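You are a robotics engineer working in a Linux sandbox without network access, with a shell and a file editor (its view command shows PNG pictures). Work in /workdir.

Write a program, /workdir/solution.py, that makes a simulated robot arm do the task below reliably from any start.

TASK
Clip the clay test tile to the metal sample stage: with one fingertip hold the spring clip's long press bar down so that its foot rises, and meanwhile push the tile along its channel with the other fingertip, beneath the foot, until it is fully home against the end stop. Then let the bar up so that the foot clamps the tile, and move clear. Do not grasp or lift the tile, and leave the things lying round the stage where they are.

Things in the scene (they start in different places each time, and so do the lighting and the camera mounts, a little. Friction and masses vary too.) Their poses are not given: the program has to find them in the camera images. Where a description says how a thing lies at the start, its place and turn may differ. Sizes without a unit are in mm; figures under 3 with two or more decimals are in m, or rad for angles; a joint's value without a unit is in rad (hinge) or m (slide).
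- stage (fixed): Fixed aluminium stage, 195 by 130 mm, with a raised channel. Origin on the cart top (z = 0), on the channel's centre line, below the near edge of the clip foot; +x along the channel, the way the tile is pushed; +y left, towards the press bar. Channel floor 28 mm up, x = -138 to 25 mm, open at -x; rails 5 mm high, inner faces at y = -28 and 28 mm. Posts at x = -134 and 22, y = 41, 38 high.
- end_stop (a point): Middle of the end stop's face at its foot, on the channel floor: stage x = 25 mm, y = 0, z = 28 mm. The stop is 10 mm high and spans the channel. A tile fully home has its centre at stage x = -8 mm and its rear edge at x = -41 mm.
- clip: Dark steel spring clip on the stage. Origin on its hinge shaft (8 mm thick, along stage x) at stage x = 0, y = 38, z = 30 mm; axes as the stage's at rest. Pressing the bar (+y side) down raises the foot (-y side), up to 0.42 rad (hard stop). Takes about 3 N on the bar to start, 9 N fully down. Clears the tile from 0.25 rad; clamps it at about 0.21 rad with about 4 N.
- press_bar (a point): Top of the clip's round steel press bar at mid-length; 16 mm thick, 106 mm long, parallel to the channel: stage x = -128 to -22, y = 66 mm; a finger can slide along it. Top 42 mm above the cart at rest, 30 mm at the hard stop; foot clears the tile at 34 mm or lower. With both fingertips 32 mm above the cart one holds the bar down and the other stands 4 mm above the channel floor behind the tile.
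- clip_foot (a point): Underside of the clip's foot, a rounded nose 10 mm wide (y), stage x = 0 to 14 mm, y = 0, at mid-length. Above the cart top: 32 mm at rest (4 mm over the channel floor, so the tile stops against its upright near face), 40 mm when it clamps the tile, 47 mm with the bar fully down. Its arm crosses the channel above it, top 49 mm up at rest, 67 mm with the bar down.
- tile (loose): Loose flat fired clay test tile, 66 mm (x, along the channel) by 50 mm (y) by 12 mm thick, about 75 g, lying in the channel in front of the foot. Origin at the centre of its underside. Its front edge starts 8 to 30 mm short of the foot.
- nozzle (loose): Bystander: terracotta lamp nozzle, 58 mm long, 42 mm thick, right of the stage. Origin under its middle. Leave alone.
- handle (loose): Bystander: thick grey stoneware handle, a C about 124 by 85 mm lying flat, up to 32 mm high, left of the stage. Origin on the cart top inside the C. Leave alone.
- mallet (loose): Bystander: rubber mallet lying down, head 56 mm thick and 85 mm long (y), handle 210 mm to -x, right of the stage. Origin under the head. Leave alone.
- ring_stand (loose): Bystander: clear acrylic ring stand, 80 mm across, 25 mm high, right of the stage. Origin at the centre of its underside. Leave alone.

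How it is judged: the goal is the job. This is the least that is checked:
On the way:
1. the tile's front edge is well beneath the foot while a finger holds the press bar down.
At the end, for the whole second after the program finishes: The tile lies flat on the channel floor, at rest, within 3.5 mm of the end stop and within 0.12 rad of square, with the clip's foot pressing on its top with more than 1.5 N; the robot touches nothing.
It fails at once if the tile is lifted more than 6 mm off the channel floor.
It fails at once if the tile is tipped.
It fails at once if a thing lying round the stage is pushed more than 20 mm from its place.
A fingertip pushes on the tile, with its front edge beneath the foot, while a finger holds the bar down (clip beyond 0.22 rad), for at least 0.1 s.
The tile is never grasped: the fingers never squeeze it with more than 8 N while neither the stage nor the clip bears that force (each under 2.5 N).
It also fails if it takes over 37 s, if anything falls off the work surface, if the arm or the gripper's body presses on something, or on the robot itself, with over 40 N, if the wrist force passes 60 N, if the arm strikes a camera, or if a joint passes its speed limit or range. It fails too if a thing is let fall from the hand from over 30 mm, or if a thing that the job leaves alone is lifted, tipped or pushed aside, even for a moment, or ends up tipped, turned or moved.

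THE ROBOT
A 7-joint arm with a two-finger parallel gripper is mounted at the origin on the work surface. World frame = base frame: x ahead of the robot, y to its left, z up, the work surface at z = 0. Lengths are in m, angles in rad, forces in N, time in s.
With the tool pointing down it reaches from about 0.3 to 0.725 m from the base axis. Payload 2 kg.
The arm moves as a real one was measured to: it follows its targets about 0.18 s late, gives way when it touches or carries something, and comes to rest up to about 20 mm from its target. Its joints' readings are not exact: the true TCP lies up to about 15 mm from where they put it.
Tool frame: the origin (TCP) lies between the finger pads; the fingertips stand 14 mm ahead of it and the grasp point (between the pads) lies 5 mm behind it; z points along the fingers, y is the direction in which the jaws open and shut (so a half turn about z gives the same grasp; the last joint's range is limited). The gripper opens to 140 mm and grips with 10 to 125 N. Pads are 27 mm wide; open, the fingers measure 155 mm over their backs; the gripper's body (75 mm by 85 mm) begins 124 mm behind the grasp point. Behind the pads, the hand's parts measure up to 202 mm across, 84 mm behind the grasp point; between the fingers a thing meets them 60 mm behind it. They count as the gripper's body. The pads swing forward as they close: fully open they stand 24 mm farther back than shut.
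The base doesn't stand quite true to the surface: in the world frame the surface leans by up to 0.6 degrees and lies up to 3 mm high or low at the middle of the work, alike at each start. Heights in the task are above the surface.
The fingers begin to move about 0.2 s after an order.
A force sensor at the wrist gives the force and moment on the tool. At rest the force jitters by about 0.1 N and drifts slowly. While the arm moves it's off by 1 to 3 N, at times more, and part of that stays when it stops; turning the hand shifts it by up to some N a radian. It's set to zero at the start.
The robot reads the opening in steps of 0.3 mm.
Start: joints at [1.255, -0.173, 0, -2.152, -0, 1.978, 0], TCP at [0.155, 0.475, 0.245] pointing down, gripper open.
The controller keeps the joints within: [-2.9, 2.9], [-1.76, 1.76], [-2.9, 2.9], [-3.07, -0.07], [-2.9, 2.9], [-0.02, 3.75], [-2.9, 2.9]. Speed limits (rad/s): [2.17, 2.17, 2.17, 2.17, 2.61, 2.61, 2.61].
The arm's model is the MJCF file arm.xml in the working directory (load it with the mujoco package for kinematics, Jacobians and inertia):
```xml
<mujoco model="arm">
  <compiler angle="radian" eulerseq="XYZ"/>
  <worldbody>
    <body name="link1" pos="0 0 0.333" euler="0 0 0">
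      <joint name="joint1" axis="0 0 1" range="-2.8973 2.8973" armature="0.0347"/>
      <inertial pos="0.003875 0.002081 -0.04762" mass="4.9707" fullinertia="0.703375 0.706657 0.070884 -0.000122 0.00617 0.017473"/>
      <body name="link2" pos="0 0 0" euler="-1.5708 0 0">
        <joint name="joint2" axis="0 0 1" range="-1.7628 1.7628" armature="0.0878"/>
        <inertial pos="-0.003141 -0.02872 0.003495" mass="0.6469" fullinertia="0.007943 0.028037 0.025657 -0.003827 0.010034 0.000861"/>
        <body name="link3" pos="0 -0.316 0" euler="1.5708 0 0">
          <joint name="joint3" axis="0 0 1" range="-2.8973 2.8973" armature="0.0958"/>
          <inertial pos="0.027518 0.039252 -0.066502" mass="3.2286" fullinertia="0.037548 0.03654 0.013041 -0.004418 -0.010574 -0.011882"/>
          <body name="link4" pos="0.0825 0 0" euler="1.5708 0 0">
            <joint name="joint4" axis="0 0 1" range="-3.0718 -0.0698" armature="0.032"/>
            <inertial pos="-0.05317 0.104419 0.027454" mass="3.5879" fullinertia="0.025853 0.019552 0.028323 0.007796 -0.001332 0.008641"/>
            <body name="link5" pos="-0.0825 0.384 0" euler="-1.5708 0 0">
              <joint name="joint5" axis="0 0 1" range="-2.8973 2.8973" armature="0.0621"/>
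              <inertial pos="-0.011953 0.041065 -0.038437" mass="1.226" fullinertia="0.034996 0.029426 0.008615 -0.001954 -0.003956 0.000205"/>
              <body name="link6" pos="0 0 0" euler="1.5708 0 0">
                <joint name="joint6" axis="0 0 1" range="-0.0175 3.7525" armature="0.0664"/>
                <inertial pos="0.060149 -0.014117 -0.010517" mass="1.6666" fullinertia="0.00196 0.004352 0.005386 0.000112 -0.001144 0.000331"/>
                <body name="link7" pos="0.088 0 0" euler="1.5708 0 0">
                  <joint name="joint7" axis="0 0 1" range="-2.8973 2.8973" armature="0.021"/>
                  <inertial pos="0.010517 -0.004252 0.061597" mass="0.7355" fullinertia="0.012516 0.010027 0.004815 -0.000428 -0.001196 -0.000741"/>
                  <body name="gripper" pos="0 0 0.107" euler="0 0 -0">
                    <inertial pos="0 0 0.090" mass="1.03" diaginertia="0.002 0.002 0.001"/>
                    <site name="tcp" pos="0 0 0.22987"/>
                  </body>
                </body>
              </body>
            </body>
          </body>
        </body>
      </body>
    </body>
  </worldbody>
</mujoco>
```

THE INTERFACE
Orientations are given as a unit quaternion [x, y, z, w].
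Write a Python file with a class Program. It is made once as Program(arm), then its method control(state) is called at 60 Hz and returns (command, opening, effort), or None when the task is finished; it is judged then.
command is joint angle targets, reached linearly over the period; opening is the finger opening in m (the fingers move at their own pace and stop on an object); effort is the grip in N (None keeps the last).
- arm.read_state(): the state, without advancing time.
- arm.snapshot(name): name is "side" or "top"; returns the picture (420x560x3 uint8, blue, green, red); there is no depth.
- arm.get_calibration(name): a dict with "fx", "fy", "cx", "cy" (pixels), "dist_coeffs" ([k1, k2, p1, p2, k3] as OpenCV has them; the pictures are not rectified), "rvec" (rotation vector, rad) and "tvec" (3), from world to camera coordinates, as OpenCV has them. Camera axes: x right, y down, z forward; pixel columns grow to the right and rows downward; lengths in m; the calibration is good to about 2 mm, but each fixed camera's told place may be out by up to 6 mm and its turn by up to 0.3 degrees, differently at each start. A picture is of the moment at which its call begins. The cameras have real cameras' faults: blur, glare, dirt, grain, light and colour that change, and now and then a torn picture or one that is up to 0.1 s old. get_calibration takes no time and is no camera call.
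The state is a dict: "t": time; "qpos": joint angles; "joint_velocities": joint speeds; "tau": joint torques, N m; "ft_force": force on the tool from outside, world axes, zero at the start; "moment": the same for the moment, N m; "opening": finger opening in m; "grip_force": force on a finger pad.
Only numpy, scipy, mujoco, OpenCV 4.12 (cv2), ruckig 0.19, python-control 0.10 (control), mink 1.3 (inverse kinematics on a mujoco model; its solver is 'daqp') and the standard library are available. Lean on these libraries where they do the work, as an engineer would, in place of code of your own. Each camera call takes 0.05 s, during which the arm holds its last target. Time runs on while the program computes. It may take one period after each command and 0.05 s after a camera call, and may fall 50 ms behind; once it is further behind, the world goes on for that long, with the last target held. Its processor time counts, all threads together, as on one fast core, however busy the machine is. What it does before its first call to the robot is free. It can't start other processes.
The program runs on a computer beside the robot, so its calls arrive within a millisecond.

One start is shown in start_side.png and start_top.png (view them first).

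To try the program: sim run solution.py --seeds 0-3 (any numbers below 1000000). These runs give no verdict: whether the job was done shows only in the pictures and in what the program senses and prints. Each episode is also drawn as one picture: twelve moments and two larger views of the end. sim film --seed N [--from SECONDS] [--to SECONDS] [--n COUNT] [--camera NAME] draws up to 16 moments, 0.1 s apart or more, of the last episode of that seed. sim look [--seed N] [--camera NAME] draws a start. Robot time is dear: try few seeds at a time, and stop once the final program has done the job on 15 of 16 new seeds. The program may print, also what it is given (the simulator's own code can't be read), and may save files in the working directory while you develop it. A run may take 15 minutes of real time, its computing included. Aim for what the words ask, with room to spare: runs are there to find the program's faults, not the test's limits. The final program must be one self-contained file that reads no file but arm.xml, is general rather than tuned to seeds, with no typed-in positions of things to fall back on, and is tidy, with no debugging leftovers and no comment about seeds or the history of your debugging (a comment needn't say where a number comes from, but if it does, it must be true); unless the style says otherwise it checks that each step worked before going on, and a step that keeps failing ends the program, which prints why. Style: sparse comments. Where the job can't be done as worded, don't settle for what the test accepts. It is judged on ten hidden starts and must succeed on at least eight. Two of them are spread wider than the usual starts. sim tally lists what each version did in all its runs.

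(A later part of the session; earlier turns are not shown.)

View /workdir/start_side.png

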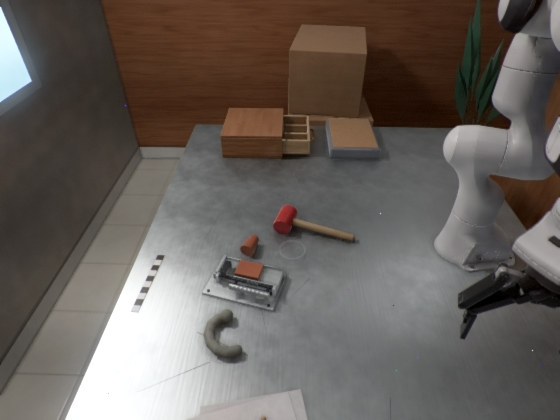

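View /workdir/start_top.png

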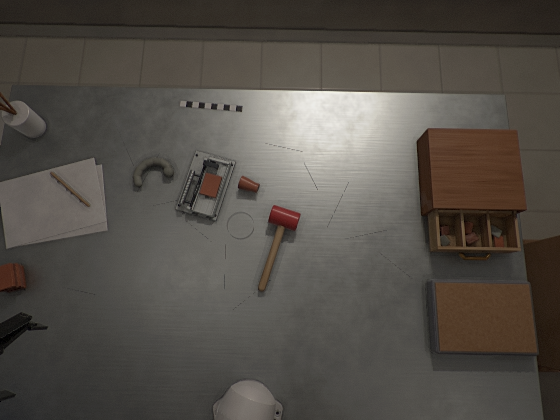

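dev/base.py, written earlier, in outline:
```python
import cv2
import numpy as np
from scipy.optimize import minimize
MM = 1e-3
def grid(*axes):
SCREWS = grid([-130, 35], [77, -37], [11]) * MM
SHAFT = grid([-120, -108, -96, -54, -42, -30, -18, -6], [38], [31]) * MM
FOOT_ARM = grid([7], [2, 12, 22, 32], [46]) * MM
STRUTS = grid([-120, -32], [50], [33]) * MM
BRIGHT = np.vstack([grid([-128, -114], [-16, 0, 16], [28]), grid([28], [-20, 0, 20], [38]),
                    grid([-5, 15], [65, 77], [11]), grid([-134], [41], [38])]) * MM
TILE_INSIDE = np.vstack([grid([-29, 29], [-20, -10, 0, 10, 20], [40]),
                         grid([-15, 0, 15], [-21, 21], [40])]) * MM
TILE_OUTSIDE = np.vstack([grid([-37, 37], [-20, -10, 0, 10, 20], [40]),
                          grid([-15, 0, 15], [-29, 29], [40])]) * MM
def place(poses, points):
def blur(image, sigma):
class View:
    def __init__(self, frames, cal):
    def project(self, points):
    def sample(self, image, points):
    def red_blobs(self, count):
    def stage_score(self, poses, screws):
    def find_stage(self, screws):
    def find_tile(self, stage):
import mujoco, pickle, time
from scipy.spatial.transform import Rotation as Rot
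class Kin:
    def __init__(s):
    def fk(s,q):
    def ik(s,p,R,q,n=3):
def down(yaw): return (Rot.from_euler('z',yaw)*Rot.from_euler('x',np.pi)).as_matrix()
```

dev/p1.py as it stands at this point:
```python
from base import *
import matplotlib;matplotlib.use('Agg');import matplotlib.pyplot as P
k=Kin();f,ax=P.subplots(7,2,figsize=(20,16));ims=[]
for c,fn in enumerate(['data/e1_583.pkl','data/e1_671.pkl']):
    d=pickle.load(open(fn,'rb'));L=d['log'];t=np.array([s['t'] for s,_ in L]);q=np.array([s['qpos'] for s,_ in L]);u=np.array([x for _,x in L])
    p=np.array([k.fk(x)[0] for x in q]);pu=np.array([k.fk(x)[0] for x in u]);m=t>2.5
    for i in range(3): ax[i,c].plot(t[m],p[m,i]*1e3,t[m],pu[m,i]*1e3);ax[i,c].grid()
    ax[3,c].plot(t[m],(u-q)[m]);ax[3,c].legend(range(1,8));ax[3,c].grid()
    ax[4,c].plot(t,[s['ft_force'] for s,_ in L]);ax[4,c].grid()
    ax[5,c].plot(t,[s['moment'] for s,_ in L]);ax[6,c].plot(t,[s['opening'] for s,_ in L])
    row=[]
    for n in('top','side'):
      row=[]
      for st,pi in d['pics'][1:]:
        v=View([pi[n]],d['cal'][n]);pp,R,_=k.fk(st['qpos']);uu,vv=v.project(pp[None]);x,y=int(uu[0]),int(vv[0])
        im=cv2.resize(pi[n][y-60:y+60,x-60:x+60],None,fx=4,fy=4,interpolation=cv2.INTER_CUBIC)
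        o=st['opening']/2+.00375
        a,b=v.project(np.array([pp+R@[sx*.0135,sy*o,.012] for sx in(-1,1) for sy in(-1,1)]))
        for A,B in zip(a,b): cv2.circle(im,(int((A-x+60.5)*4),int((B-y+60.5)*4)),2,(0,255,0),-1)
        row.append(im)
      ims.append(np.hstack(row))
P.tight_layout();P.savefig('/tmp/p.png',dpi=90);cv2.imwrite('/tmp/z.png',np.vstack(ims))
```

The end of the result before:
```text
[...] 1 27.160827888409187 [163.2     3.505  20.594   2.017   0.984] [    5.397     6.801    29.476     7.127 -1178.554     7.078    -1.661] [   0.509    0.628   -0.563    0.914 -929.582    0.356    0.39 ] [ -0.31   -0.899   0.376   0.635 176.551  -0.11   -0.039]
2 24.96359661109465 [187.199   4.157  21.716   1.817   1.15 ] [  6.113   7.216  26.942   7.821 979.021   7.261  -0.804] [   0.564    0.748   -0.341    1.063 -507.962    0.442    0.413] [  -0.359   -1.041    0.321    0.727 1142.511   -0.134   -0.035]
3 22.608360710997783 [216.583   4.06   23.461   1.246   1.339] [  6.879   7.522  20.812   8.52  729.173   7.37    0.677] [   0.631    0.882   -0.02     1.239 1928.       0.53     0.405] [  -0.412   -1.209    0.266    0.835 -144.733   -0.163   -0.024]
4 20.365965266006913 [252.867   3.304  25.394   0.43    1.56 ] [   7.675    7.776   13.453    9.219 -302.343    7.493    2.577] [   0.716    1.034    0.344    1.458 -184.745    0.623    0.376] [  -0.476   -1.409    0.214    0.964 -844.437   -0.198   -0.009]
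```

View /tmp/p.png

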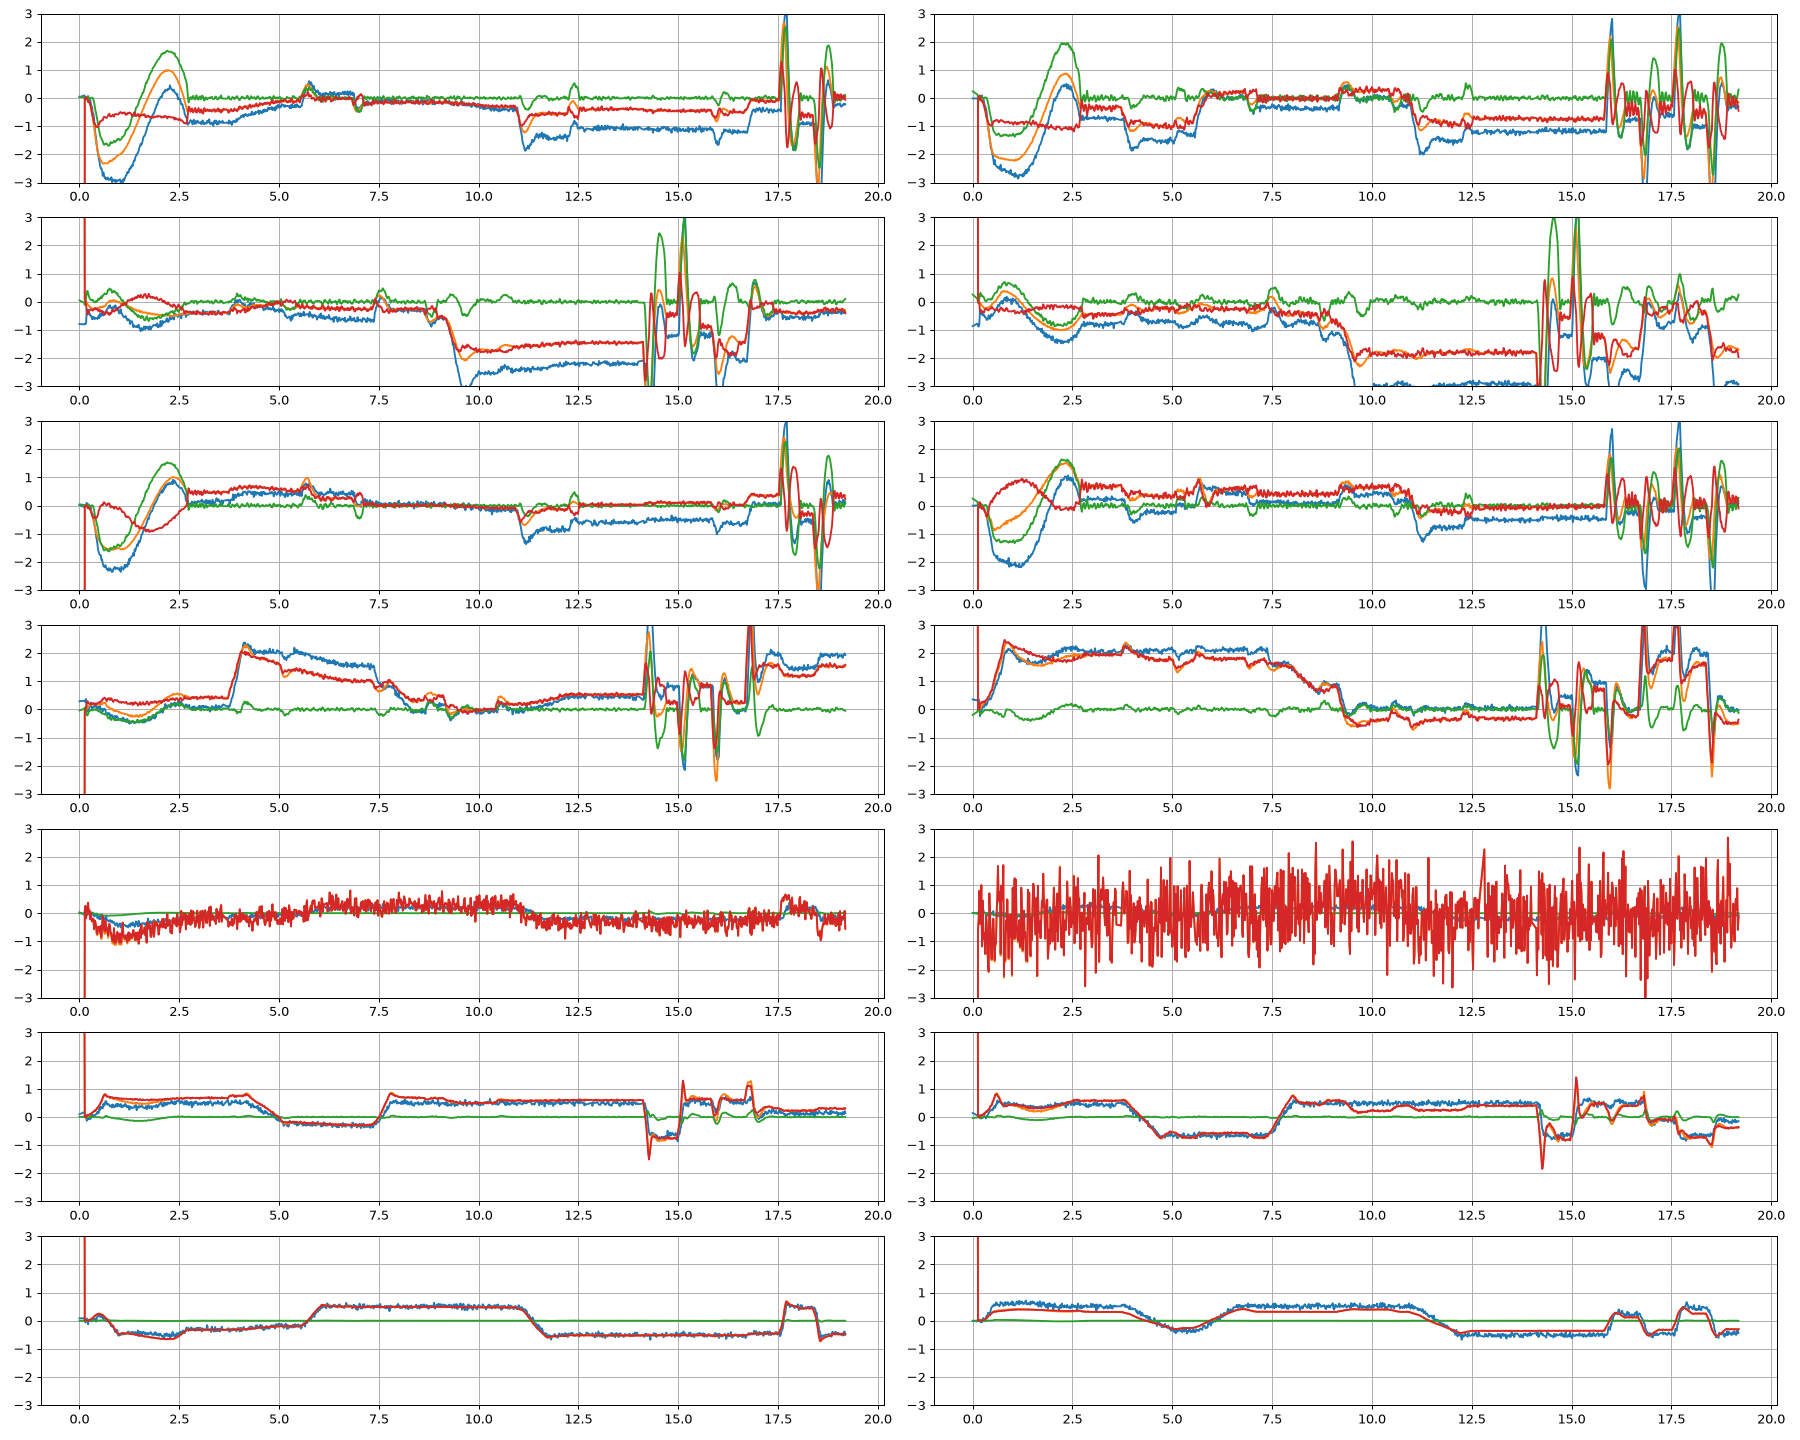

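```bash
cd /workdir; cat > dev/id2.py <<'E'
from base import *
from scipy.signal import savgol_filter as sg
np.set_printoptions(precision=3,suppress=True,linewidth=170)
k=Kin()
for c,fn in enumerate(['data/e1_583.pkl','data/e1_671.pkl']):
    d=pickle.load(open(fn,'rb'));L=d['log'];t=np.array([s['t'] for s,_ in L]);q=np.array([s['qpos'] for s,_ in L]);u=np.array([x for _,x in L]);tau=np.array([s['tau'] for s,_ in L]);v=np.array([s['joint_velocities'] for s,_ in L])
    a=sg(v,5,2,deriv=1,delta=DT,axis=0);dyn=[];G=[];Js=[]
    for i in range(len(t)):
        Js.append(k.fk(q[i])[2]);k.d.qvel[:]=v[i];k.d.qacc[:]=a[i];mujoco.mj_inverse(k.m,k.d);x=k.d.qfrc_inverse.copy();k.d.qvel[:]=0;k.d.qacc[:]=0;mujoco.mj_inverse(k.m,k.d);G.append(k.d.qfrc_inverse.copy());dyn.append(x-G[-1])
    dyn=np.array(dyn);G=np.array(G);Js=np.array(Js)
    ok=t>2.0
    for i in np.where(np.diff(t)>.02)[0]: ok[max(0,i-3):i+10]=False
    for off in (0,.12,.23):
     J=Js.copy()
     for i in range(len(t)): J[i,:3]+=np.cross(J[i,3:].T,[0,0,off]).T
     best=None
     for lag in np.arange(0.5,7,.5):
        n=np.arange(len(t));e=np.array([np.interp(n-lag,n,u[:,j]) for j in range(7)]).T-q
        JJ=lambda s,x:np.einsum('nij,nik,nk->nj',J[:,s],J[:,s],x)
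        I=np.eye(7);cols=[JJ(slice(0,3),e),JJ(slice(3,6),e),-JJ(slice(0,3),v),-JJ(slice(3,6),v)]+[e*i for i in I]+[-v*i for i in I]+[0*e+i for i in I]
        A=np.stack([c[ok].ravel() for c in cols],1);b=(tau-G)[ok].ravel();x=np.linalg.lstsq(A,b)[0];r=np.std(A@x-b)
        if best is None or r<best[0]: best=(r,lag,x)
     r,lag,x=best;print(off,lag,r,x[:4],x[4:11],x[11:18],x[18:])
    fr=tau-G-dyn
    for j in range(7):
        m=ok&(abs(v[:,j])>.01)
        if m.sum()>20: print(j,np.linalg.lstsq(np.c_[np.sign(v[m,j]),v[m,j],np.ones(m.sum()),a[m,j]],fr[m,j])[0])
E
python dev/id2.py
```

```text
0 5.0 0.15461072518611615 [281.929   9.065  23.609   1.254] [ 57.577  48.907  86.079  28.63  364.466  30.11   14.622] [ 6.636  6.515  7.602  6.783 -3.1    4.115  1.242] [-0.11  -0.015 -0.37  -0.253  0.047 -0.174  0.022]
0.12 5.0 0.09381440928706843 [361.694  13.136  31.662   1.691] [ 45.903  41.552  63.602  24.118 242.085  31.045  11.394] [ 5.164  6.68   6.197  5.835 -3.908  3.841  0.988] [-0.15   0.03  -0.24  -0.248  0.03  -0.114  0.018]
0.23 5.0 0.05204904130607175 [412.719  16.213  36.651   2.023] [39.397 28.879 48.154 25.028 31.513 24.871  8.934] [ 4.333  5.723  5.17   5.433 -3.172  2.053  0.795] [-0.17   0.014 -0.15  -0.194 -0.001 -0.065  0.015]
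0 [ 0.757  0.379 -0.609  0.15 ]
1 [ 1.145  0.256 -1.39   0.088]
2 [ 0.764 -0.26  -0.26   0.158]
3 [1.039 0.029 0.993 0.143]
5 [ 0.57   0.017 -0.076 -0.001]
6 [0.512 0.03  0.001 0.019]
0 4.5 0.18494241500787714 [255.096   5.63   21.096   1.153] [77.824 50.341 43.61  22.478 68.037 32.52  17.821] [  8.936   6.934 -15.212   5.318  -7.383   4.933   1.734] [-0.128 -0.379 -0.267  0.095  0.05  -0.014  0.037]
0.12 5.0 0.11343147576869396 [358.823  12.177  30.174   1.753] [55.449 42.235 46.532 21.927 73.237 32.051 12.363] [ 6.12   6.883 -3.346  5.332 -9.056  4.289  1.056] [-0.18  -0.082 -0.191 -0.122  0.033 -0.038  0.025]
0.23 5.0 0.05888025756039231 [425.763  16.921  37.168   2.161] [38.913 27.854 52.668 25.091 49.433 24.797  8.406] [ 4.397  5.765  2.849  5.536 -7.466  2.249  0.757] [-0.189  0.043 -0.14  -0.236  0.002 -0.082  0.017]
0 [ 0.765  0.838 -0.742  0.329]
1 [ 1.128  0.616 -1.85   0.098]
2 [ 0.887 -3.491 -0.256  1.097]
3 [ 1.032 -0.088  1.05   0.132]
5 [ 0.575 -0.181 -0.086 -0.013]
6 [0.515 0.019 0.003 0.001]
```

```bash
cd /workdir; cat > dev/head.py <<'E'
"""Clip the test tile to the sample stage.

The cameras find the stage, three light touches tie it to the arm's own readings, then one
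fingertip slides along the press bar, holding it down, while the other pushes the tile home.
"""
from collections import deque

import cv2
import mink
import mujoco
import numpy as np
import ruckig

MM = 1e-3
DT = 1 / 60
X, Y, Z = np.eye(3)

# Stage frame.
TILE_TOP, TILE_HALF, TILE_HOME = 40 * MM, 33 * MM, -8 * MM
BAR_Y, BAR_RADIUS, BAR_DOWN = 66 * MM, 8 * MM, 30 * MM

# Hand. It is skewed for the push, which widens the fingertip's footing across the round bar.
PAD_HALF, PAD_THICK, TIP_AHEAD = 13.5 * MM, 7.5 * MM, 14 * MM
SKEW = 0.26
SPAN = BAR_Y / np.cos(SKEW)
SPAN_SETBACK = 3.5 * MM
PUSH_EDGE = (PAD_HALF * np.cos(SKEW) - (SPAN - PAD_THICK) / 2 * np.sin(SKEW))
GRIP = 60


class Failure(Exception):
    pass


def grid(*axes):
    return np.stack(np.meshgrid(*axes, indexing="ij"), -1).reshape(-1, len(axes)).astype(float)


def turn(yaw):
    return mink.SO3.from_z_radians(yaw).as_matrix()


E
cat > dev/servo.py <<'E'
class Servo:
    """Makes the soft arm track a TCP path: model feed-forward plus a disturbance observer."""

    # The arm's own impedance law, delay and friction, fitted to logged free motion.
    JOINT_K = np.diag([40.0, 30, 50, 25, 35, 25, 10])
    JOINT_D = np.diag([4.0, 6, 5, 5, 3, 2, 1])
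    FLANGE_K = np.diag([400.0, 400, 400, 15, 15, 15])
    FLANGE_D = np.diag([37.0, 37, 37, 2, 2, 2])
    FRICTION = np.array([0.75, 1.1, 0.75, 1.0, 0.4, 0.55, 0.5])
    DELAY = 5
    OBSERVER_LAG = 0.08

    def __init__(self):
        self.model = mujoco.MjModel.from_xml_path("arm.xml")
        self.real = mink.Configuration(self.model)
        self.plan = mink.Configuration(self.model)
        self.reach = mink.FrameTask("tcp", "site", position_cost=1.0, orientation_cost=1.0)
        self.posture = mink.PostureTask(self.model, cost=[0, 0, 0.1, 0, 0, 0, 0])
        self.posture.set_target(np.zeros(7))

    def start(self, q):
        self.plan.update(q)
        self.speed, self.last_v, self.slip, self.load = np.zeros((4, 7))
        self.sent = deque([(q, np.zeros(7))] * self.DELAY, self.DELAY)

    def tcp(self, q):
        self.real.update(q)
        pose = self.real.get_transform_frame_to_world("tcp", "site")
        return pose.translation(), pose.rotation().as_matrix()

    def command(self, state, position, yaw):
        q, v = state["qpos"], state["joint_velocities"]
        self.real.update(q)
        jac, inertia = np.zeros((6, 7)), self.real.get_inertia_matrix()
        mujoco.mj_jacBody(self.model, self.real.data, jac[:3], jac[3:], self.model.body("gripper").id)
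        stiffness = self.JOINT_K + jac.T @ self.FLANGE_K @ jac
        damping = self.JOINT_D + jac.T @ self.FLANGE_D @ jac

        target, friction = self.sent[0]
        load = stiffness @ (target - q) - damping @ v - inertia @ (v - self.last_v) / DT - friction
        self.load += (load - self.load) * DT / self.OBSERVER_LAG
        self.last_v = v

        down = mink.SO3.from_rpy_radians(np.pi, 0, yaw)
        self.reach.set_target(mink.SE3.from_rotation_and_translation(down, position))
        speed = mink.solve_ik(self.plan, [self.reach, self.posture], DT, "daqp", damping=1e-6)
        speed /= max(1, np.abs(speed).max() / 1.6)
        self.plan.integrate_inplace(speed, DT)
        accel = np.clip((speed - self.speed) / DT, -5, 5)
        self.speed = speed
        self.slip = np.clip(self.slip + speed * DT / 5e-4, -1, 1)
        friction = self.FRICTION * self.slip

        torque = inertia @ accel + damping @ speed + friction + self.load
        target = self.plan.q + np.linalg.solve(stiffness, torque)
        target = np.clip(target, *(self.model.jnt_range + [0.05, -0.05]).T)
        self.sent.append((target, friction))
        return target


E
cat > dev/prog.py <<'E'
class Program:
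    """Poses are (x, y, z, yaw) of the point midway between the shut fingertips, in the stage frame."""

    def __init__(self, arm):
        self.arm = arm
        self.servo = Servo()
        self.planner = ruckig.Ruckig(4, DT)
        self.path, self.sample = ruckig.InputParameter(4), ruckig.OutputParameter(4)
        self.forces = deque(maxlen=12)
        self.tare = np.zeros(3)
        self.opening = 0.0
        self.steps = self.run()

    def control(self, state):
        self.state = state
        self.forces.append(state["ft_force"])
        try:
            next(self.steps)
        except StopIteration:
            return None
        *point, yaw = self.path.current_position
        tcp = self.origin + self.axes @ point + TIP_AHEAD * Z
        return self.servo.command(state, tcp, self.heading + yaw), self.opening, GRIP

    @property
    def tip(self):
        tcp, rot = self.servo.tcp(self.state["qpos"])
        return self.axes.T @ (tcp + TIP_AHEAD * rot[:, 2] - self.origin)

    @property
    def goal(self):
        return np.array(self.path.current_position[:3])

    def force(self, samples=3):
        return self.axes.T @ (np.mean(list(self.forces)[-samples:], 0) - self.tare)

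    def wait(self, seconds):
        for _ in range(round(seconds / DT)):
            yield

    def settle(self):
        yield from self.wait(0.3)
        self.tare = np.mean(self.forces, 0)

    def rest_at(self, point, yaw):
        self.path.current_position = [*point, yaw]
        self.path.current_velocity = self.path.current_acceleration = [0.0] * 4

    def move(self, point, yaw=None, speed=0.15, accel=0.6, until=None):
        """Straight move; returns True if `until` cut it short."""
        path = self.path
        path.target_position = [*point, path.current_position[3] if yaw is None else yaw]
        path.max_velocity = [speed] * 3 + [1.0]
        path.max_acceleration = [accel] * 3 + [2.0]
        path.max_jerk = [8 * accel] * 3 + [16.0]
        path.synchronization = ruckig.Synchronization.Phase
        while True:
            if until and until():
                self.rest_at(self.goal, path.current_position[3])
                return True
            result = self.planner.update(path, self.sample)
            self.sample.pass_to_input(path)
            yield
            if result != ruckig.Result.Working:
                return False

    def touch(self, what, direction, expected, reach=24 * MM):
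        """Feel along an axis for a face, and shift the stage frame so that the tip reads `expected` there."""
        yield from self.settle()
        end = self.goal + direction * (direction @ (expected * np.abs(direction) - self.goal) + reach)
        felt = lambda: -self.force() @ direction > 2.5
        if not (yield from self.move(end, speed=0.02, until=felt)):
            raise Failure(f"did not feel the {what}")
        axis = np.abs(direction)
        shift = axis * (self.tip @ axis - expected)
        self.origin += self.axes @ shift
        self.rest_at(self.goal - shift, self.path.current_position[3])
        print(f"{self.state['t']:.1f} s: {what} felt {shift @ axis / MM:+.1f} mm from where it was seen")

    def look(self, name):
        return View([self.arm.snapshot(name) for _ in range(3)], self.arm.get_calibration(name))

    def find_stage(self):
        views = self.look("top"), self.look("side")
        fits = [v.find_stage(s) for v, s in zip(views, (SCREWS, SCREWS[::2]))]
        stage = np.mean([f[0] for f in fits], 0)
        self.tile = np.mean([v.find_tile(f[0])[0][0] for v, f in zip(views, fits)])
        self.side_stage = fits[1][0]
        self.origin, self.heading, self.axes = np.append(stage[:2], 0), stage[2], turn(stage[2])
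        q = self.state["qpos"]
        self.servo.start(q)
        rot = self.servo.tcp(q)[1]
        self.rest_at(self.tip, np.arctan2(rot[1, 0], rot[0, 0]) - self.heading)

    def feel_stage(self):
        yield from self.move([self.tile, 6 * MM, TILE_TOP + 26 * MM], 0, speed=0.4, accel=0.8)
        yield from self.touch("tile top", -Z, TILE_TOP)
        x, y, _ = self.goal
        yield from self.move([x, y, TILE_TOP + 4 * MM])
        yield from self.move([-PAD_HALF - 22 * MM, y, TILE_TOP + 4 * MM])
        yield from self.touch("clip arm", X, -PAD_HALF)
        yield from self.move([-30 * MM, y, 54 * MM])
        flank = BAR_Y + BAR_RADIUS + PAD_THICK
        yield from self.move([-75 * MM, flank + 18 * MM, 52 * MM])
        yield from self.move([-75 * MM, flank + 18 * MM, 36 * MM])
        yield from self.touch("press bar", -Y, flank)
        yield from self.move([-75 * MM, flank + 6 * MM, 54 * MM])

    def press(self):
        self.opening = SPAN - PAD_THICK
        x, y = self.tile - TILE_HALF - 10 * MM - PUSH_EDGE, (BAR_Y - 1 * MM) / 2
        yield from self.move([x, y, 48 * MM], -SKEW)
        yield from self.settle()
        yield from self.move([x, y, 15 * MM], speed=0.015, until=lambda: self.force()[2] > 13)
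        print(self.state["t"], "stop", self.tip / MM, self.force())
        self.rest_at([x, y, self.tip[2] + 1.0 * MM], -SKEW)
        yield from self.wait(0.3)

    def push(self):
        home = TILE_HOME - TILE_HALF - PUSH_EDGE
        _, y, z = self.goal
        yield from self.move([home - 5 * MM, y, z], speed=0.025)
        drag = self.force(12)[0]
        yield from self.move([home + 15 * MM, y, z], speed=0.008, until=lambda: drag - self.force(6)[0] > 6)
        print(self.state["t"], "home", self.tip / MM, home / MM, drag, self.force())

    def release(self):
        _, y, z = self.goal
        x = self.tip[0] - 6 * MM
        yield from self.move([x, y, z], speed=0.02)
        yield from self.wait(0.5)
        yield from self.move([x, y, 42 * MM], speed=0.02)
        yield from self.move([x - 30 * MM, y, 130 * MM])
        yield from self.wait(0.3)

    def run(self):
        self.find_stage()
        yield from self.feel_stage()
        yield from self.press()
        yield from self.push()
        yield from self.release()
        print(self.look("side").find_tile(self.side_stage))
E
cat > dev/build.sh <<'E'
(cat dev/head.py; sed -n '/^# Landmarks/,$p' dev/vision.py; echo; echo; cat dev/servo.py dev/prog.py) > solution.py
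E
cat > dev/mock.py <<'E'
import sys,pickle,numpy as np,mujoco,importlib.util
from collections import deque
sys.path.insert(0,'.')
import solution as S
np.set_printoptions(precision=2,suppress=True,linewidth=160)
def build(pose,tx,mu,fs):
    x=open('arm.xml').read()
    for j,f in enumerate(np.array([.76,1.14,.8,1.04,.5,.57,.51])*fs): x=x.replace(f'name="joint{j+1}"',f'name="joint{j+1}" frictionloss="{f}" solreffriction="0.004 1" solimpfriction="0.99 0.999 0.001"')
    x=x.replace('<worldbody>','<option timestep="0.00166666667" cone="elliptic" impratio="5" integrator="implicitfast"/><default><geom solref="0.005 1" friction="0.3"/></default><worldbody>')
    x=x.replace('<site name="tcp" pos="0 0 0.22987"/>','<site name="tcp" pos="0 0 0.22987"/>'+''.join(f'<geom name="f{i}" type="box" size=".0135 .00375 .03" pos="0 {s*.00375} .21387" friction="{mu}" contype="2" conaffinity="0"/>' for i,s in enumerate((1,-1))))
    st=f'''<body name="stage" pos="{pose[0]} {pose[1]} {pose[3]}" euler="0 0 {pose[2]}">
<geom type="box" size=".0815 .033 .014" pos="-.0565 0 .014" conaffinity="3"/><geom type="box" size=".0815 .0025 .0025" pos="-.0565 .0305 .0305" conaffinity="3"/><geom type="box" size=".0815 .0025 .0025" pos="-.0565 -.0305 .0305" conaffinity="3"/>
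<geom type="box" size=".004 .033 .019" pos=".029 0 .019" conaffinity="3"/><geom type="box" size=".004 .006 .019" pos="-.134 .041 .019" conaffinity="3"/>
<body name="clip" pos="0 .038 .03"><joint name="clip" axis="-1 0 0" range="0 .42" stiffness=".39" springref="-.215" damping=".003" armature="1e-4" solreflimit=".004 1"/>
<geom type="cylinder" size=".008" fromto="-.128 .028 .004 -.022 .028 .004" mass=".02" contype="0" conaffinity="2"/><geom type="box" size=".007 .02 .003" pos=".007 -.023 .016" mass=".01" contype="0" conaffinity="6"/><geom type="box" size=".007 .005 .007" pos=".007 -.038 .009" mass=".01" contype="0" conaffinity="6"/></body></body>
<body name="tile" pos="{pose[0]+np.cos(pose[2])*tx} {pose[1]+np.sin(pose[2])*tx} {pose[3]+.034}" euler="0 0 {pose[2]}"><freejoint/><geom type="box" size=".033 .025 .006" mass=".075" contype="5" conaffinity="2" friction=".5"/></body></worldbody>'''
    return mujoco.MjModel.from_xml_string(x.replace('</worldbody>',st))
class Arm:
    def __init__(s,seed,mu=None,err=None):
        s.cap=pickle.load(open(f'data/s{seed%8}.pkl','rb'));r=s.r=np.random.default_rng(seed)
        v=S.View(s.cap['top'],s.cap['top_cal']);p,_=v.find_stage(S.SCREWS);tx=v.find_tile(p)[0];tx=np.ravel(tx)[0]
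        e=r.uniform(-1,1,4)*[.012,.012,.015,.01] if err is None else np.array(err);s.pose=np.r_[p,0]+e;s.mu=mu or r.uniform(.3,1.1)
        print('seed',seed,'err',e*1e3,'mu %.2f'%s.mu)
        s.m=build(s.pose,tx,s.mu,r.uniform(.8,1.25,7));s.d=mujoco.MjData(s.m);s.d.qpos[:7]=s.cap['state']['qpos'];mujoco.mj_forward(s.m,s.d)
        s.u=s.d.qpos[:7].copy();s.buf=deque([s.u]*40,40);s.op=.14;s.opc=deque([.14]*120,120);s.n=np.zeros(3);s.F=np.zeros(3);s.fb=r.normal(0,.7,3);s.M=np.zeros((7,7))
    def get_calibration(s,n): return s.cap[n+'_cal']
    def snapshot(s,n):
        for _ in range(3): s.step(s.u,s.opc[-1])
        return s.cap[n][s.r.integers(3)]
    def read_state(s):
        return dict(t=s.d.time,qpos=s.d.qpos[:7]+s.r.normal(0,3e-5,7),joint_velocities=s.d.qvel[:7]+s.r.normal(0,1e-3,7),ft_force=s.F+s.n+s.fb+s.r.normal(0,.1,3),moment=np.zeros(3),opening=s.op,grip_force=0,tau=np.zeros(7))
    def step(s,u,op):
        m,d=s.m,s.d;J=np.zeros((6,m.nv));V=S.Servo;F=np.zeros(3);f=np.zeros(6)
        for i in range(10):
            s.buf.append(s.u+(u-s.u)*(i+1)/10);s.opc.append(op);s.op+=np.clip(s.opc[0]-s.op,-4e-4,4e-4)
            for g,sg in(('f0',1),('f1',-1)): m.geom(g).pos[1:]=sg*(s.op/2+.00375),.21387-.1+np.sqrt(.01-(s.op/2-.0037)**2)
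            mujoco.mj_jacBody(m,d,J[:3],J[3:],m.body('gripper').id);j=J[:,:7]
            d.qfrc_applied[:7]=(V.JOINT_K+j.T@V.FLANGE_K@j)@(s.buf[0]-d.qpos[:7])-(V.JOINT_D+j.T@V.FLANGE_D@j)@d.qvel[:7]+d.qfrc_bias[:7]+[.5,1.5,.1,-1.1,0,0,0]
            mujoco.mj_step(m,d)
            for k,c in enumerate(d.contact):
                if c.geom1 in(m.geom('f0').id,m.geom('f1').id) or c.geom2 in(m.geom('f0').id,m.geom('f1').id):
                    mujoco.mj_contactForce(m,d,k,f);F+=c.frame.reshape(3,3).T@f[:3]*(1 if c.geom2 in(m.geom('f0').id,m.geom('f1').id) else -1)/10
        s.F=F;s.u=u.copy();s.n=.7*s.n+s.r.normal(0,.2,3)
    def truth(s):
        R=S.turn(s.pose[2]);o=s.pose[[0,1,3]];d=s.d
        return np.r_[R.T@(d.body('tile').xpos-o),d.joint('clip').qpos,R.T@(d.geom('f1').xpos+d.geom('f1').xmat.reshape(3,3)[:,2]*.03-o)]
def run(seed,**k):
    a=Arm(seed,**k);p=S.Program(a);L=[]
    while a.d.time<40:
        st=a.read_state();r=p.control(st)
        if r is None:break
        R=p.servo.tcp(st['qpos'])[1];L.append(np.r_[st['t'],p.tip*1e3,p.goal*1e3,p.force(1),(p.axes.T@R[:,2])[:2],abs(st['joint_velocities']).max(),a.truth()]);a.step(r[0],r[1])
    print('t %.1f'%a.d.time,'truth',a.truth()*1e3);return np.array(L)
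def plot(Ls,fn='/tmp/p.png'):
    import matplotlib;matplotlib.use('Agg');import matplotlib.pyplot as P
    f,ax=P.subplots(6,len(Ls),figsize=(20,15),squeeze=False)
    for c,L in enumerate(Ls):
        t=L[:,0]
        for i,lim in enumerate([(-125,0),(-10,110),(20,70)]): ax[i,c].plot(t,L[:,1+i],t,L[:,4+i]);ax[i,c].set_ylim(lim)
        ax[3,c].plot(t[5:],L[5:,1:4]-L[:-5,4:7]);ax[3,c].set_ylim(-8,8);ax[4,c].plot(t,L[:,7:10]);ax[5,c].plot(t,np.degrees(L[:,10:12]),t,L[:,12])
        for a in ax[:,c]:a.grid()
    P.tight_layout();P.savefig(fn,dpi=95)
if __name__=='__main__': plot([run(int(s)) for s in sys.argv[1:]])
E
sh dev/build.sh; time python dev/mock.py 0 3
```

View /tmp/p.png

```text
seed 0 err [  3.29  -5.53 -13.77  -9.67] mu 0.95
4.9 s: tile top felt -9.8 mm from where it was seen
7.9 s: clip arm felt +10.3 mm from where it was seen
11.3 s: press bar felt -1.7 mm from where it was seen
14.71666669609791 stop [-93.81  35.01  26.63] [-4.89  2.01 14.54]
18.333333369999036 home [-46.04  32.49  27.26] -46.23160589744475 -9.359279489959745 [-15.99  -1.87  10.85]
(array([-0.05,  0.  ]), np.float32(0.10968318))
t 21.8 truth [ -8.08   2.65  33.94 241.22 -75.14  66.23 133.38]
seed 3 err [-9.94 -6.32  9.04  1.64] mu 0.38
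3.9 s: tile top felt +1.4 mm from where it was seen
6.0 s: clip arm felt -10.3 mm from where it was seen
9.7 s: press bar felt -7.1 mm from where it was seen
13.383333360098412 stop [-109.98   32.44   24.58] [-4.08  1.23 13.31]
17.25000003449829 home [-46.45  32.66  26.77] -46.23160589744475 -8.765939931672962 [-15.28   0.79  29.54]
(array([-0.06,  0.  ]), np.float32(0.11696391))
t 20.8 truth [ -8.19   0.14  33.94 241.15 -73.9   65.09 133.15]

real	0m14.452s
user	0m13.806s
sys	0m0.293s
```

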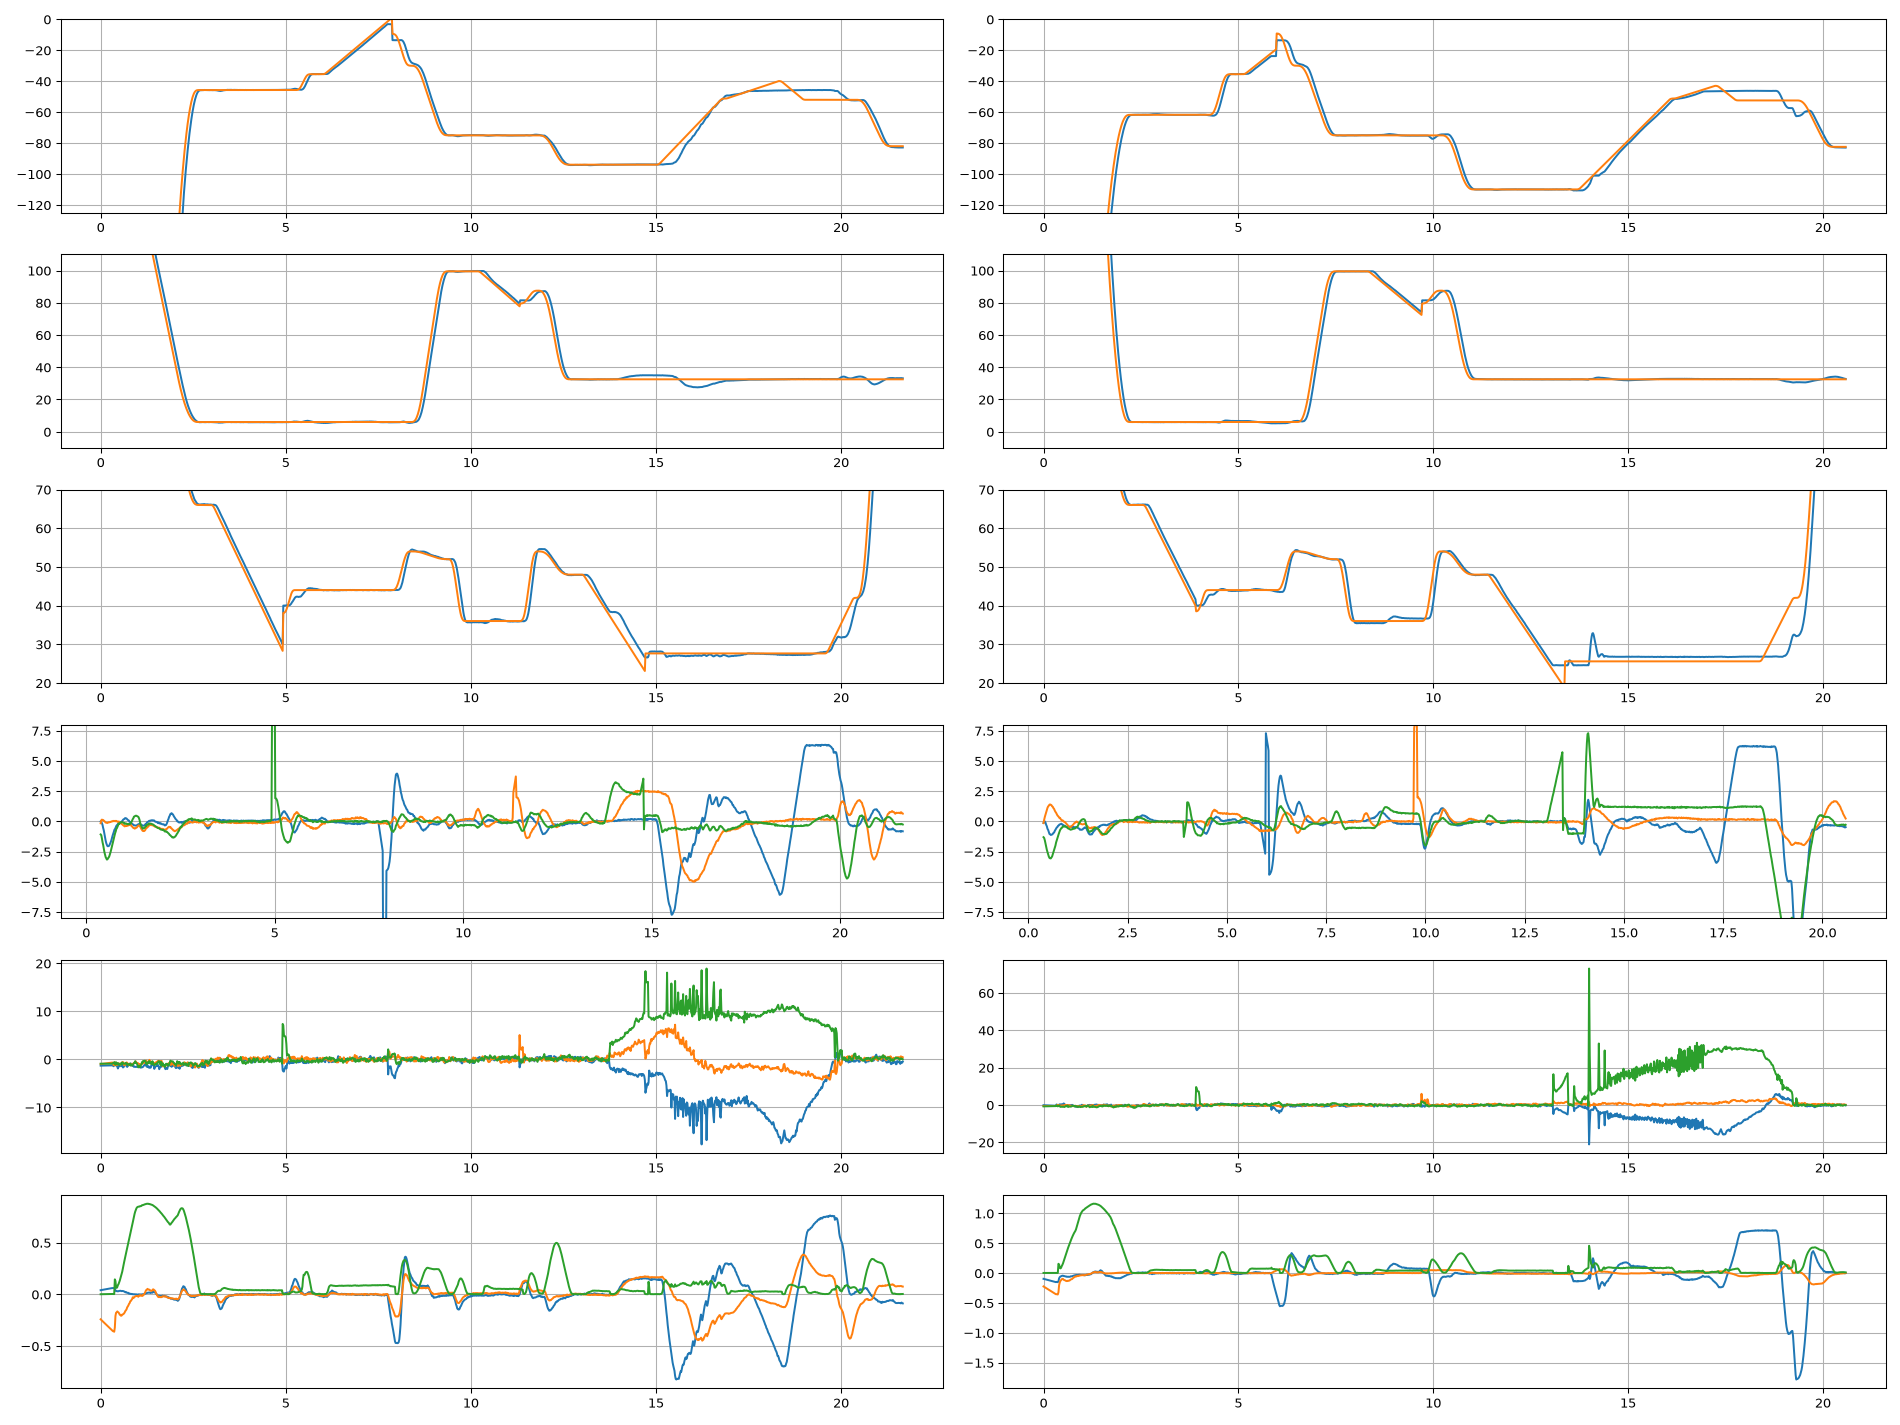

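```bash
cd /workdir; sed -i 's|integrator="implicitfast"/>|integrator="implicitfast"><flag midphase="disable"/></option>|' dev/mock.py
python - <<'E'
s=open('dev/prog.py').read()
s=s.replace("""        tcp = self.origin + self.axes @ point + TIP_AHEAD * Z
""","""        force = self.force(8)
        give = (force - np.clip(force, -FIRM, FIRM)) / GIVE_STIFFNESS
        self.give += (give - self.give) * DT / 0.1
        tcp = self.origin + self.axes @ (point + self.give) + TIP_AHEAD * Z
""").replace("self.tare = np.zeros(3)","self.tare, self.give = np.zeros((2, 3))")
s=s.replace("""        yield from self.move([x, y, 15 * MM], speed=0.015, until=lambda: self.force()[2] > 13)""","""        yield from self.move([x, y, 15 * MM], speed=0.012, until=lambda: self.force()[2] > 12)""")
open('dev/prog.py','w').write(s)
s=open('dev/head.py').read()
s=s.replace("GRIP = 60\n","GRIP = 60\n\n# Beyond these forces (stage x, y, z) the hand gives way like a spring.\nFIRM = np.array([18.0, 2.0, 10.0])\nGIVE_STIFFNESS = 1500.0\n")
open('dev/head.py','w').write(s)
E
cat > dev/logtail.py <<'E'


import pickle as _pk
_Base = Program
class Program(_Base):
    def __init__(s, arm):
        s.L=[];s.pics=[];s.raw=[]
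        class A:
            get_calibration=staticmethod(arm.get_calibration);read_state=staticmethod(arm.read_state)
            def snapshot(_,n):
                im=arm.snapshot(n);s.pics.append((s.state['t'],n,im));return im
        super().__init__(A())
    def control(s, st):
        try: r=super().control(st)
        except Exception as e:
            import traceback;traceback.print_exc();print('EXC',repr(e));r=None
        if hasattr(s,'origin'):
            R=s.servo.tcp(st['qpos'])[1]
            s.L.append(np.r_[st['t'],s.tip*1e3,s.goal*1e3,s.force(1),(s.axes.T@R[:,2])[:2],abs(st['joint_velocities']).max(),s.axes.T@st['moment'],st['opening'],st['grip_force']])
        if r is None:
            key='%d'%(abs(s.arm.get_calibration('top')['tvec'][0])*1e6);print('log',key)
            _pk.dump(dict(L=np.array(s.L),pics=s.pics,cal={n:s.arm.get_calibration(n) for n in('top','side')}),open('data/log_%s.pkl'%key,'wb'))
        return r
E
echo 'cat solution.py dev/logtail.py > dev/logged.py' >> dev/build.sh
cat > dev/pl.py <<'E'
from mock import *
plot([pickle.load(open(f'data/log_{k}.pkl','rb'))['L'] for k in sys.argv[1:]])
E
sh dev/build.sh; python dev/mock.py 0 3 && sim run dev/logged.py --seeds 3-4
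```

```text
seed 0 err [  3.29  -5.53 -13.77  -9.67] mu 0.95
4.9 s: tile top felt -9.8 mm from where it was seen
7.9 s: clip arm felt +10.3 mm from where it was seen
11.3 s: press bar felt -1.7 mm from where it was seen
15.066666696797778 stop [-93.79  35.    26.61] [-4.29  1.91 14.12]
18.583333370499208 home [-46.37  32.48  27.48] -46.23160589744475 -8.830061498038415 [-15.1   -0.13  10.47]
(array([-0.05,  0.  ]), np.float32(0.10970235))
t 22.1 truth [ -8.2    2.11  33.94 241.2  -75.35  66.14 133.38]
seed 3 err [-9.94 -6.32  9.04  1.64] mu 0.38
3.9 s: tile top felt +1.4 mm from where it was seen
6.0 s: clip arm felt -10.3 mm from where it was seen
9.7 s: press bar felt -7.1 mm from where it was seen
13.4166666934984 stop [-108.89   33.5    26.77] [-2.81  2.12 14.4 ]
17.550000035098495 home [-46.6   32.83  27.38] -46.23160589744475 -3.856305480330849 [-10.27   0.43  10.82]
(array([-0.06,  0.  ]), np.float32(0.11626758))
t 21.0 truth [ -8.25   1.8   33.94 241.19 -73.75  65.24 133.29]
seed 3: ran (23.26 s, 0.09 s of it while the program computed)
  peaks (forces smoothed over 0.04 s; joint_speed as a share of its limit): {'wrist_N': 20.81, 'joint_speed': 0.53}
  printed:
    3.8 s: tile top felt +5.7 mm from where it was seen
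    6.7 s: clip arm felt +6.8 mm from where it was seen
    10.4 s: press bar felt -3.4 mm from where it was seen
    14.0917 stop [-109.46909165   35.19887898   26.20715136] [-3.23153886  4.26564666 12.43059165]
    18.4583 home [-44.4006875   33.14069276  27.57412153] -46.23160589744475 -9.132666079918984 [-15.67070272  -1.45316837  12.02125382]
    (array([-0.008,  0.004]), np.float32(0.10173772))
    log 100596
seed 4: ran (22.91 s, 0.11 s of it while the program computed)
  peaks (forces smoothed over 0.04 s; joint_speed as a share of its limit): {'wrist_N': 19.59, 'joint_speed': 0.34}
  printed:
    4.1 s: tile top felt +7.9 mm from where it was seen
    7.2 s: clip arm felt +11.7 mm from where it was seen
    10.7 s: press bar felt -0.5 mm from where it was seen
    14.4083 stop [-99.05498071  34.77111532  26.881804  ] [-4.66873653  0.66031108 12.06988777]
    18.1583 home [-45.33645133  32.04113917  27.89898325] -46.23160589744475 -8.995887594007954 [-15.2655313   -2.61932869  10.64301202]
    (array([-0.0115,  0.004 ]), np.float32(0.09590534))
    log 105064
seed 3 drawn, picture: /workdir/pics/film_12_3.png
seed 4 drawn, picture: /workdir/pics/film_12_4.png
2 run
```

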